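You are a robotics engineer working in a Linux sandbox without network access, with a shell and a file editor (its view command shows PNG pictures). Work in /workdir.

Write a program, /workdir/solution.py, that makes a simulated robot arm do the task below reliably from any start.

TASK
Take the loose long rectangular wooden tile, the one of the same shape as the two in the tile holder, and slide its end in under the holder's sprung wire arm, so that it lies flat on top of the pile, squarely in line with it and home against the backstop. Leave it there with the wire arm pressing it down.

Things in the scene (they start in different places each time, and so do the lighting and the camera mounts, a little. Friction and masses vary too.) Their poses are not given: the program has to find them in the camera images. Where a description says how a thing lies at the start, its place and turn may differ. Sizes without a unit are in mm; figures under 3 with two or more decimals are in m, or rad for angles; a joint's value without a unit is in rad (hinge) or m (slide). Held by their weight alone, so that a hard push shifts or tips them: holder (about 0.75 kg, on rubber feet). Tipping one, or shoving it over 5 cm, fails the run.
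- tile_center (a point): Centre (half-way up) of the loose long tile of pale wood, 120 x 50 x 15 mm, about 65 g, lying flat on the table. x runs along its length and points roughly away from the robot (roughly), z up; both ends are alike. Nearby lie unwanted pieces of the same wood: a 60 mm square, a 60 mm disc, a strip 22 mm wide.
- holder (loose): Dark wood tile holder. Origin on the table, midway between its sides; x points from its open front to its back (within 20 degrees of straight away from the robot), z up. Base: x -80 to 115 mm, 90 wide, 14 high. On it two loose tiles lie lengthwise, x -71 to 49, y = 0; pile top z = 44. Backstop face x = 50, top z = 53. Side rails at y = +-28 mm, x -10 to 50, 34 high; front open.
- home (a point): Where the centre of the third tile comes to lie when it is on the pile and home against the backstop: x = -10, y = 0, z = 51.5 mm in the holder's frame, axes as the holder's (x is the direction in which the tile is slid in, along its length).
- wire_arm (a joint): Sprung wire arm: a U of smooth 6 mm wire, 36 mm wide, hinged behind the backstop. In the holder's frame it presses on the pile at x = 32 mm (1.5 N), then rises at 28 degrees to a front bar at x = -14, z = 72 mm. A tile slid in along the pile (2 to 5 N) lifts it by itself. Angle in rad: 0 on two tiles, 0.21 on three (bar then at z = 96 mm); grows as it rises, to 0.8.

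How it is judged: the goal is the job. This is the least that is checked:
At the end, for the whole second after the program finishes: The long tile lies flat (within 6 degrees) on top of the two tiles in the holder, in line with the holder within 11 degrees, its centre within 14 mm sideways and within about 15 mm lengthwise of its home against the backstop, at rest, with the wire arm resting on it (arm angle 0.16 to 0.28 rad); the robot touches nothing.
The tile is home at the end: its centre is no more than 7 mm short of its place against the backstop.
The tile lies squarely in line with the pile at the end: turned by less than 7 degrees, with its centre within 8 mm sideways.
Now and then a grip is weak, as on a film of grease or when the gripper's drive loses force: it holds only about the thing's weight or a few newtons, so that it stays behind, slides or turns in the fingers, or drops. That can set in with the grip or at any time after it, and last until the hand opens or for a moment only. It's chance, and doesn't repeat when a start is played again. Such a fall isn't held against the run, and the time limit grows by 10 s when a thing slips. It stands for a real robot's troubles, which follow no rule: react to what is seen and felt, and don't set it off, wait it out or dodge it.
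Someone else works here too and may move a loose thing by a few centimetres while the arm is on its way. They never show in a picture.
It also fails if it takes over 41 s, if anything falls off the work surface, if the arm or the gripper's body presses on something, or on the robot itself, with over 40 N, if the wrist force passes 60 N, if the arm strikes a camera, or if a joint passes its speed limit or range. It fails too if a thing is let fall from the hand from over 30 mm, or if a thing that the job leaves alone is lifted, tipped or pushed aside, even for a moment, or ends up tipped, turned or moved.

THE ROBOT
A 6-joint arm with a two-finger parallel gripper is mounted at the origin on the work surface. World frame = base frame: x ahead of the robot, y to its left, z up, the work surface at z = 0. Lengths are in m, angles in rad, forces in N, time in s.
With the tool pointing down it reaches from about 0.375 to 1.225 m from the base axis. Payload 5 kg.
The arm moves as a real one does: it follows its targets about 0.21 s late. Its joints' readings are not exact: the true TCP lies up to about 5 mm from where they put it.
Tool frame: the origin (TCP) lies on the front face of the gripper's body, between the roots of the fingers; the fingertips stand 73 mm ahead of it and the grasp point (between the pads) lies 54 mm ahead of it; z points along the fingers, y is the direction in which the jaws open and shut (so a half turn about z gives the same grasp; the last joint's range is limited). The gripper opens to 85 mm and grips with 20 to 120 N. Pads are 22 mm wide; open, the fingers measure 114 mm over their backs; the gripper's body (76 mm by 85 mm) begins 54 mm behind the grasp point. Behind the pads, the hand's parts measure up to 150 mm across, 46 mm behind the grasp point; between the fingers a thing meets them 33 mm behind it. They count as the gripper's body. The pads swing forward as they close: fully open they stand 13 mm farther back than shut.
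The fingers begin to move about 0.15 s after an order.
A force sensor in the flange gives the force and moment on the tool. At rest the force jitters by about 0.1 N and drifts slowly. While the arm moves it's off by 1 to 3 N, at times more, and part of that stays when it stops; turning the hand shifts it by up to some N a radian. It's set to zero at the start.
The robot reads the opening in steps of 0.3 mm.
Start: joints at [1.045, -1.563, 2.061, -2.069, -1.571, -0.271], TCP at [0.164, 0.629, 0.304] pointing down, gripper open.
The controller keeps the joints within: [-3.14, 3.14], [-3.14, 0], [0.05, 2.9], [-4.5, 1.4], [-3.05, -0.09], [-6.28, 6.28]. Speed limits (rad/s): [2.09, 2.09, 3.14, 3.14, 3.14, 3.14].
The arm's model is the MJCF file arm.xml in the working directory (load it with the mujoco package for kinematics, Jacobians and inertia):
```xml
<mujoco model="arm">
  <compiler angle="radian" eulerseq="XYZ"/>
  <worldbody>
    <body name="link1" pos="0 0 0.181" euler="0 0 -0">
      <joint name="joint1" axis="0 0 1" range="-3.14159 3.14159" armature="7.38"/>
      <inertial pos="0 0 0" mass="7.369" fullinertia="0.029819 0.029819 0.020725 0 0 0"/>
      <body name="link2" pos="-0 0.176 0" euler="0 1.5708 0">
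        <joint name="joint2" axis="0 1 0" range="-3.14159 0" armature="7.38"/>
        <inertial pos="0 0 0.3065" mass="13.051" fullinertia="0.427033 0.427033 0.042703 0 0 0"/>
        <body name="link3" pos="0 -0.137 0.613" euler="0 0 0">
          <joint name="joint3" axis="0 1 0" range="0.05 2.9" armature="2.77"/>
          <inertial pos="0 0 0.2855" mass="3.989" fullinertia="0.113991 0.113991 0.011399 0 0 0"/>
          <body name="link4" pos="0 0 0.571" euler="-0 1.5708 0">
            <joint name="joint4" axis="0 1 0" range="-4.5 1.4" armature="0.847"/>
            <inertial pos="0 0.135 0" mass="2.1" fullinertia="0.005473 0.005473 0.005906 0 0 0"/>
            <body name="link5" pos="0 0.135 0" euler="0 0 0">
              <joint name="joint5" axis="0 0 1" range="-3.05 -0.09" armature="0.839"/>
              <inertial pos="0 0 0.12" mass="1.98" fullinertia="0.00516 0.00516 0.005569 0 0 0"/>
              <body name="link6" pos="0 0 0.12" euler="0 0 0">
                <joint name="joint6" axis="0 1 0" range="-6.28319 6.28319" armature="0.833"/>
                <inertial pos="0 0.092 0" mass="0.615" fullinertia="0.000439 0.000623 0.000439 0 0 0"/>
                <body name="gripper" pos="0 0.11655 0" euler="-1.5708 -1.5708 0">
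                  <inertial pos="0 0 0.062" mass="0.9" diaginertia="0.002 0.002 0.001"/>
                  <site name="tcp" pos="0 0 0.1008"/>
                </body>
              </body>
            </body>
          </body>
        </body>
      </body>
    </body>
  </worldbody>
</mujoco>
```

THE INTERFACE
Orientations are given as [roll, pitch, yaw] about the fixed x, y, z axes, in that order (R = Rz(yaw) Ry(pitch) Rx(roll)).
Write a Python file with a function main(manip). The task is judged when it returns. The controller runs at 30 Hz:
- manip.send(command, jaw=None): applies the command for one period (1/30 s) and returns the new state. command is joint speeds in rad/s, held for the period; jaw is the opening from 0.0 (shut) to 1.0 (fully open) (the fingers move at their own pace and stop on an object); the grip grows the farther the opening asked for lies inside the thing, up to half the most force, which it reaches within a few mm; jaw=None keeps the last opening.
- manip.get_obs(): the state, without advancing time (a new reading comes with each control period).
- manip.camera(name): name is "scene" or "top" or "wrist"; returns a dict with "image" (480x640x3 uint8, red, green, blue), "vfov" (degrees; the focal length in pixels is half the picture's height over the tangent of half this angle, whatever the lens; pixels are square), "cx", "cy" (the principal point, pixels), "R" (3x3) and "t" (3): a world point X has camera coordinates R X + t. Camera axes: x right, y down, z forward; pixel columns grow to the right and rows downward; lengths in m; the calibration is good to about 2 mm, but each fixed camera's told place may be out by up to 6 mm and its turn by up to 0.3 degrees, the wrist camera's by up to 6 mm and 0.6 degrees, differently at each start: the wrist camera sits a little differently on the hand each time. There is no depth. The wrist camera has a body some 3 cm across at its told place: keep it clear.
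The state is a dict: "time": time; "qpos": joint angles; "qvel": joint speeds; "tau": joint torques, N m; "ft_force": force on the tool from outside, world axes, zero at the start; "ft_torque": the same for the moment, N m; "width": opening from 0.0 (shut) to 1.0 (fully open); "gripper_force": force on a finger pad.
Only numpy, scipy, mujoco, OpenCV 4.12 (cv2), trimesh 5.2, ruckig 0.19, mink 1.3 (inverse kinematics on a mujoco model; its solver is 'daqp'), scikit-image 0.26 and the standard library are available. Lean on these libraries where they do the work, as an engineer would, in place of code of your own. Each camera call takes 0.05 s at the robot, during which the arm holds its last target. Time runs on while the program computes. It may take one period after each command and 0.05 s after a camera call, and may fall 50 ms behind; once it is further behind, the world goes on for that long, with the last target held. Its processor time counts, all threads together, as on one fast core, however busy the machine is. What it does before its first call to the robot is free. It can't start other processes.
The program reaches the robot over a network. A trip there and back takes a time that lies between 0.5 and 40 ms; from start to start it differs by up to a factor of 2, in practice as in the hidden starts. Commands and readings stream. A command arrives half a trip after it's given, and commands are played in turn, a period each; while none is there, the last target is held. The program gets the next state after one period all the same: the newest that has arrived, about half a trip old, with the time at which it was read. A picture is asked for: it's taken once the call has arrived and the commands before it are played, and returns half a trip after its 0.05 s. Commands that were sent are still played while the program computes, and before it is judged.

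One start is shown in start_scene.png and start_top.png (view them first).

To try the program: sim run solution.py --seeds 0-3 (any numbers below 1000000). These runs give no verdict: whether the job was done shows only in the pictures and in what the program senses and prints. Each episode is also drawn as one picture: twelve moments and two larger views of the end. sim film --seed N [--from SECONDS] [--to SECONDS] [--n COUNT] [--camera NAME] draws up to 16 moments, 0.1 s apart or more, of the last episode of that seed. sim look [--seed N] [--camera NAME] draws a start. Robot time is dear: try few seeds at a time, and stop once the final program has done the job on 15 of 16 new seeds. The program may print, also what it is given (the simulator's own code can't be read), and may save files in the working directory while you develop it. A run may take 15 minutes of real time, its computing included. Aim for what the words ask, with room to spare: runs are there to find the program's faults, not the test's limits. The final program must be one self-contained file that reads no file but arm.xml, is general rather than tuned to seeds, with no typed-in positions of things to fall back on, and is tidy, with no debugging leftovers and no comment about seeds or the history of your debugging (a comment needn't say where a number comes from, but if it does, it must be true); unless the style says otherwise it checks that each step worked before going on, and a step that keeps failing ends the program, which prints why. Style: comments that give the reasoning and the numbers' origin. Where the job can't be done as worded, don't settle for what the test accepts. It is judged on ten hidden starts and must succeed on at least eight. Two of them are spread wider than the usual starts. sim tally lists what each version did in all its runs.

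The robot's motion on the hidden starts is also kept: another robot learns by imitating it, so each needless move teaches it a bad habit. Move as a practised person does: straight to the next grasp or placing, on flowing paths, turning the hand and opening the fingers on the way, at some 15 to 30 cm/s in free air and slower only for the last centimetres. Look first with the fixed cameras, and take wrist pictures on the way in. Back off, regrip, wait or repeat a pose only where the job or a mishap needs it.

View /workdir/start_scene.png

View /workdir/start_top.png

```bash
cd /workdir; ls -la; sim --help; sim run --help; sim look --help; sim film --help; nproc; python -V
```

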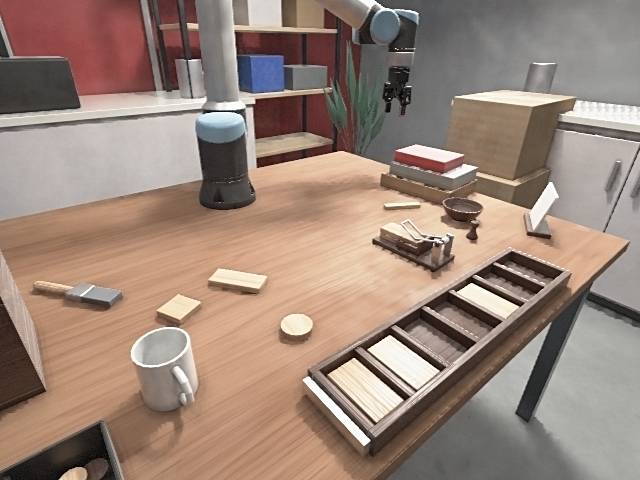

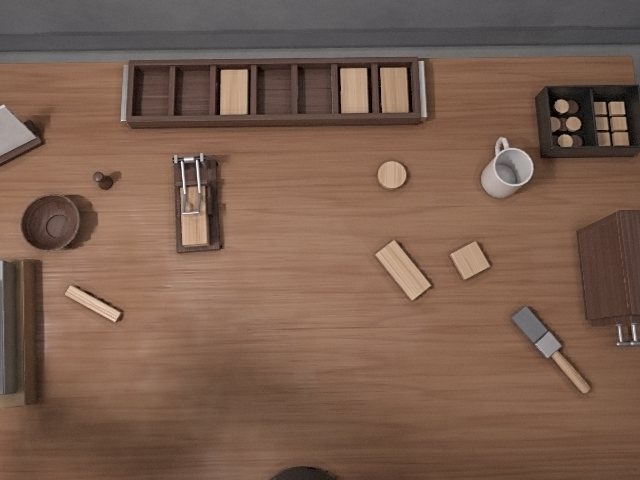

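```text
total 820
drwxr-xr-x  3 agent agent   4096 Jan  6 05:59 .
drwxr-xr-x 23 root  root    4096 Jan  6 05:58 ..
-rw-r--r--  1 agent agent   1916 Jan  1  1970 arm.xml
drwxr-xr-x  2 agent agent   4096 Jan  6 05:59 pics
-rw-r--r--  1 agent agent 445217 Jan  1  1970 start_scene.png
-rw-r--r--  1 agent agent 375055 Jan  1  1970 start_top.png
usage: sim [-h] {run,look,film,tally} ...

positional arguments:
  {run,look,film,tally}

options:
  -h, --help            show this help message and exit
usage: sim run [-h] [--seeds SEEDS] [--film] program

positional arguments:
  program

options:
  -h, --help     show this help message and exit
  --seeds SEEDS
  --film
usage: sim look [-h] [--seed SEED] [--camera CAMERA]

options:
  -h, --help       show this help message and exit
  --seed SEED
  --camera CAMERA
usage: sim film [-h] [--seed SEED] [--from START] [--to STOP] [--n N]
                [--camera CAMERA]

options:
  -h, --help       show this help message and exit
  --seed SEED
  --from START
  --to STOP
  --n N
  --camera CAMERA
4
Python 3.13.15
```

```bash
cd /workdir; for s in 1 2 3 4 5 6; do sim look --seed $s --camera top; done; sim look --seed 1 --camera wrist; sim look --seed 1; ls pics; sim tally
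```

```text
picture: /workdir/pics/look_1.png
picture: /workdir/pics/look_2.png
picture: /workdir/pics/look_3.png
picture: /workdir/pics/look_4.png
picture: /workdir/pics/look_5.png
picture: /workdir/pics/look_6.png
picture: /workdir/pics/look_7.png
picture: /workdir/pics/look_8.png
look_1.png
look_2.png
look_3.png
look_4.png
look_5.png
look_6.png
look_7.png
look_8.png
no runs yet
```

```bash
cd /workdir; python -c "
import cv2,numpy as np
im=[cv2.imread(f'pics/look_{i}.png') for i in range(1,9)]
print([i.shape for i in im])
cv2.imwrite('m.png',np.vstack([np.hstack(im[i:i+2]) for i in range(0,8,2)]))"
```

View /workdir/m.png

```text
[(480, 640, 3), (480, 640, 3), (480, 640, 3), (480, 640, 3), (480, 640, 3), (480, 640, 3), (480, 640, 3), (480, 640, 3)]
```

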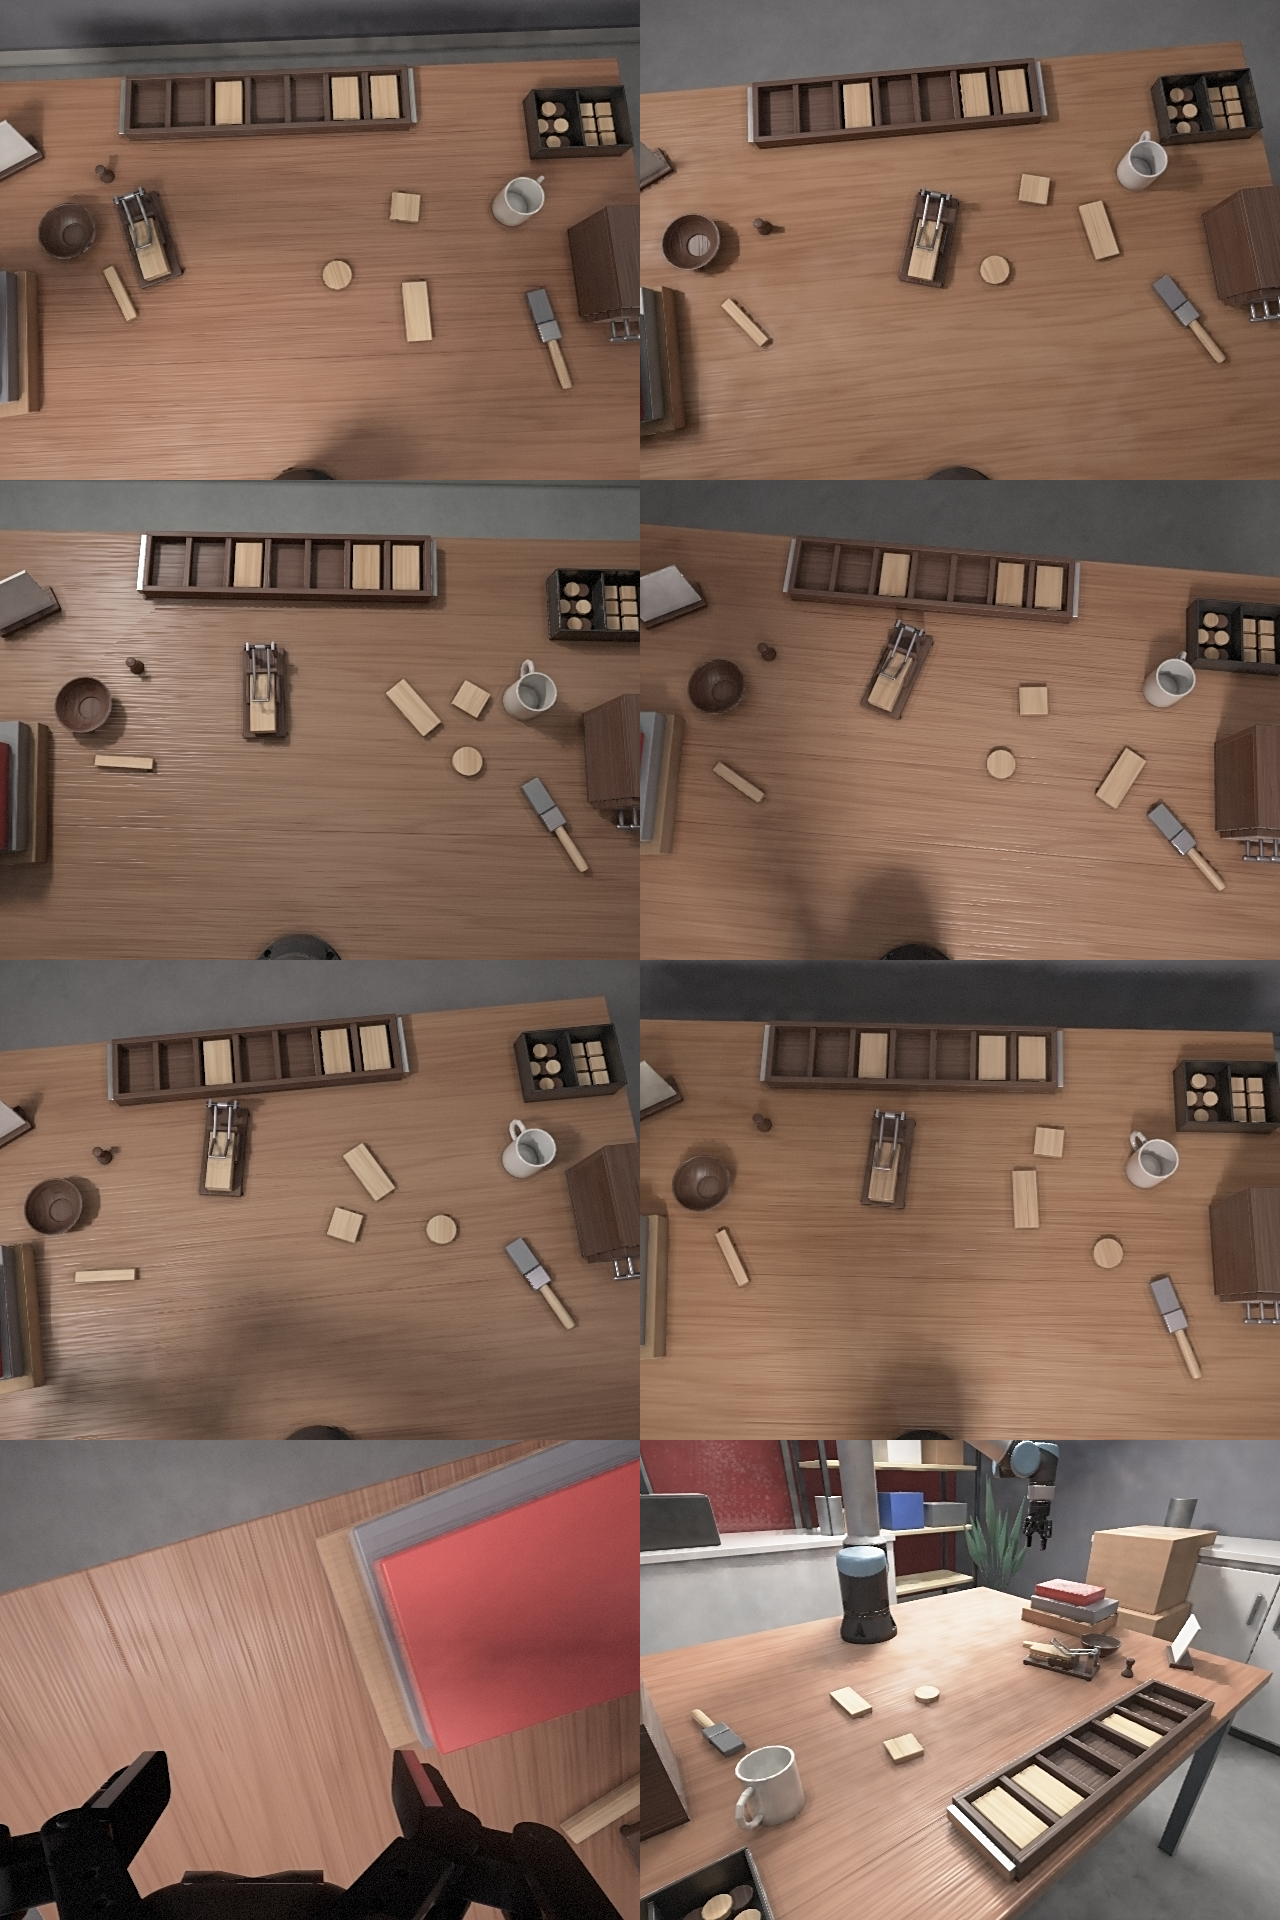

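```bash
cd /workdir; mkdir -p data; cat > probe.py <<'E'
import numpy as np, pickle, os
def main(m):
    d={n:m.camera(n) for n in ("top","scene","wrist")}
    d["obs"]=m.get_obs()
    i=len([f for f in os.listdir("data") if f.startswith("p")])
    import time
    pickle.dump(d,open(f"data/p{time.time_ns()}.pkl","wb"))
    if True:
        for n in ("top","scene","wrist"):
            c=d[n]; print(n,c["vfov"],c["cx"],c["cy"],np.round(-np.array(c["R"]).T@c["t"],4))
E
time sim run probe.py --seeds 0-9; ls data pics
```

```text
seed 0: ran (1.47 s)
  peaks (forces smoothed over 0.04 s; joint_speed as a share of its limit): {'wrist_N': 0.03, 'joint_speed': 0.0}
  printed:
    top 44.841838019091306 322.6910024381272 235.41704139569526 [ 0.2899 -0.062   1.183 ]
    scene 66.1660077476007 315.75470549981 238.54445111855827 [ 1.1081 -0.4906  0.4936]
    wrist 64.82964735317876 317.87396682325897 238.46810322176552 [0.1919 0.6978 0.3735]
seed 1: ran (1.46 s)
  peaks (forces smoothed over 0.04 s; joint_speed as a share of its limit): {'wrist_N': 0.03, 'joint_speed': 0.0}
  printed:
    top 44.841838019091306 322.6910024381272 235.41704139569526 [ 0.2724 -0.0514  1.2041]
    scene 66.1660077476007 315.75470549981 238.54445111855827 [ 1.1109 -0.512   0.4552]
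    wrist 64.82964735317876 317.87396682325897 238.46810322176552 [0.1919 0.6978 0.3735]
seed 2: ran (1.47 s)
  peaks (forces smoothed over 0.04 s; joint_speed as a share of its limit): {'wrist_N': 0.03, 'joint_speed': 0.0}
  printed:
    top 44.841838019091306 322.6910024381272 235.41704139569526 [ 0.2838 -0.0345  1.2094]
    scene 66.1660077476007 315.75470549981 238.54445111855827 [ 1.1274 -0.4844  0.4794]
    wrist 64.82964735317876 317.87396682325897 238.46810322176552 [0.1919 0.6978 0.3735]
seed 3: ran (1.46 s)
  peaks (forces smoothed over 0.04 s; joint_speed as a share of its limit): {'wrist_N': 0.03, 'joint_speed': 0.0}
  printed:
    top 44.841838019091306 322.6910024381272 235.41704139569526 [ 0.2969 -0.0513  1.2103]
    scene 66.1660077476007 315.75470549981 238.54445111855827 [ 1.1266 -0.4998  0.4806]
    wrist 64.82964735317876 317.87396682325897 238.46810322176552 [0.1919 0.6978 0.3735]
seed 4: ran (1.46 s)
  peaks (forces smoothed over 0.04 s; joint_speed as a share of its limit): {'wrist_N': 0.03, 'joint_speed': 0.0}
  printed:
    top 44.841838019091306 322.6910024381272 235.41704139569526 [ 0.2735 -0.0645  1.2075]
    scene 66.1660077476007 315.75470549981 238.54445111855827 [ 1.1242 -0.4748  0.4803]
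    wrist 64.82964735317876 317.87396682325897 238.46810322176552 [0.1919 0.6978 0.3735]
seed 5: ran (1.46 s)
  peaks (forces smoothed over 0.04 s; joint_speed as a share of its limit): {'wrist_N': 0.03, 'joint_speed': 0.0}
  printed:
    top 44.841838019091306 322.6910024381272 235.41704139569526 [ 0.2824 -0.0396  1.1951]
    scene 66.1660077476007 315.75470549981 238.54445111855827 [ 1.1144 -0.5028  0.4795]
    wrist 64.82964735317876 317.87396682325897 238.46810322176552 [0.1919 0.6978 0.3735]
seed 6: ran (1.46 s)
  peaks (forces smoothed over 0.04 s; joint_speed as a share of its limit): {'wrist_N': 0.03, 'joint_speed': 0.0}
  printed:
    top 44.841838019091306 322.6910024381272 235.41704139569526 [ 0.3095 -0.0656  1.1975]
    scene 66.1660077476007 315.75470549981 238.54445111855827 [ 1.1097 -0.4964  0.4861]
    wrist 64.82964735317876 317.87396682325897 238.46810322176552 [0.1919 0.6978 0.3735]
seed 7: ran (1.46 s)
  peaks (forces smoothed over 0.04 s; joint_speed as a share of its limit): {'wrist_N': 0.03, 'joint_speed': 0.0}
  printed:
    top 44.841838019091306 322.6910024381272 235.41704139569526 [ 0.2692 -0.0608  1.1881]
    scene 66.1660077476007 315.75470549981 238.54445111855827 [ 1.1023 -0.5077  0.4546]
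    wrist 64.82964735317876 317.87396682325897 238.46810322176552 [0.1919 0.6978 0.3735]
seed 8: ran (1.47 s)
  peaks (forces smoothed over 0.04 s; joint_speed as a share of its limit): {'wrist_N': 0.03, 'joint_speed': 0.0}
  printed:
    top 44.841838019091306 322.6910024381272 235.41704139569526 [ 0.3044 -0.0429  1.1999]
    scene 66.1660077476007 315.75470549981 238.54445111855827 [ 1.1414 -0.4913  0.4542]
    wrist 64.82964735317876 317.87396682325897 238.46810322176552 [0.1919 0.6978 0.3735]
seed 9: ran (1.46 s)
  peaks (forces smoothed over 0.04 s; joint_speed as a share of its limit): {'wrist_N': 0.03, 'joint_speed': 0.0}
  printed:
    top 44.841838019091306 322.6910024381272 235.41704139569526 [ 0.2828 -0.0521  1.2088]
    scene 66.1660077476007 315.75470549981 238.54445111855827 [ 1.1156 -0.4835  0.4663]
    wrist 64.82964735317876 317.87396682325897 238.46810322176552 [0.1919 0.6978 0.3735]
10 run
data:
p1799215245590674076.pkl
p1799215245619141861.pkl
p1799215245635498436.pkl
p1799215247316641004.pkl
p1799215251218132024.pkl
p1799215251241210184.pkl
p1799215251314259298.pkl
p1799215254183378661.pkl
p1799215257061507261.pkl
p1799215257123598076.pkl

pics:
look_1.png
look_2.png
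look_3.png
look_4.png
look_5.png
look_6.png
look_7.png
look_8.png

real	0m18.098s
user	0m0.049s
sys	0m0.020s
```

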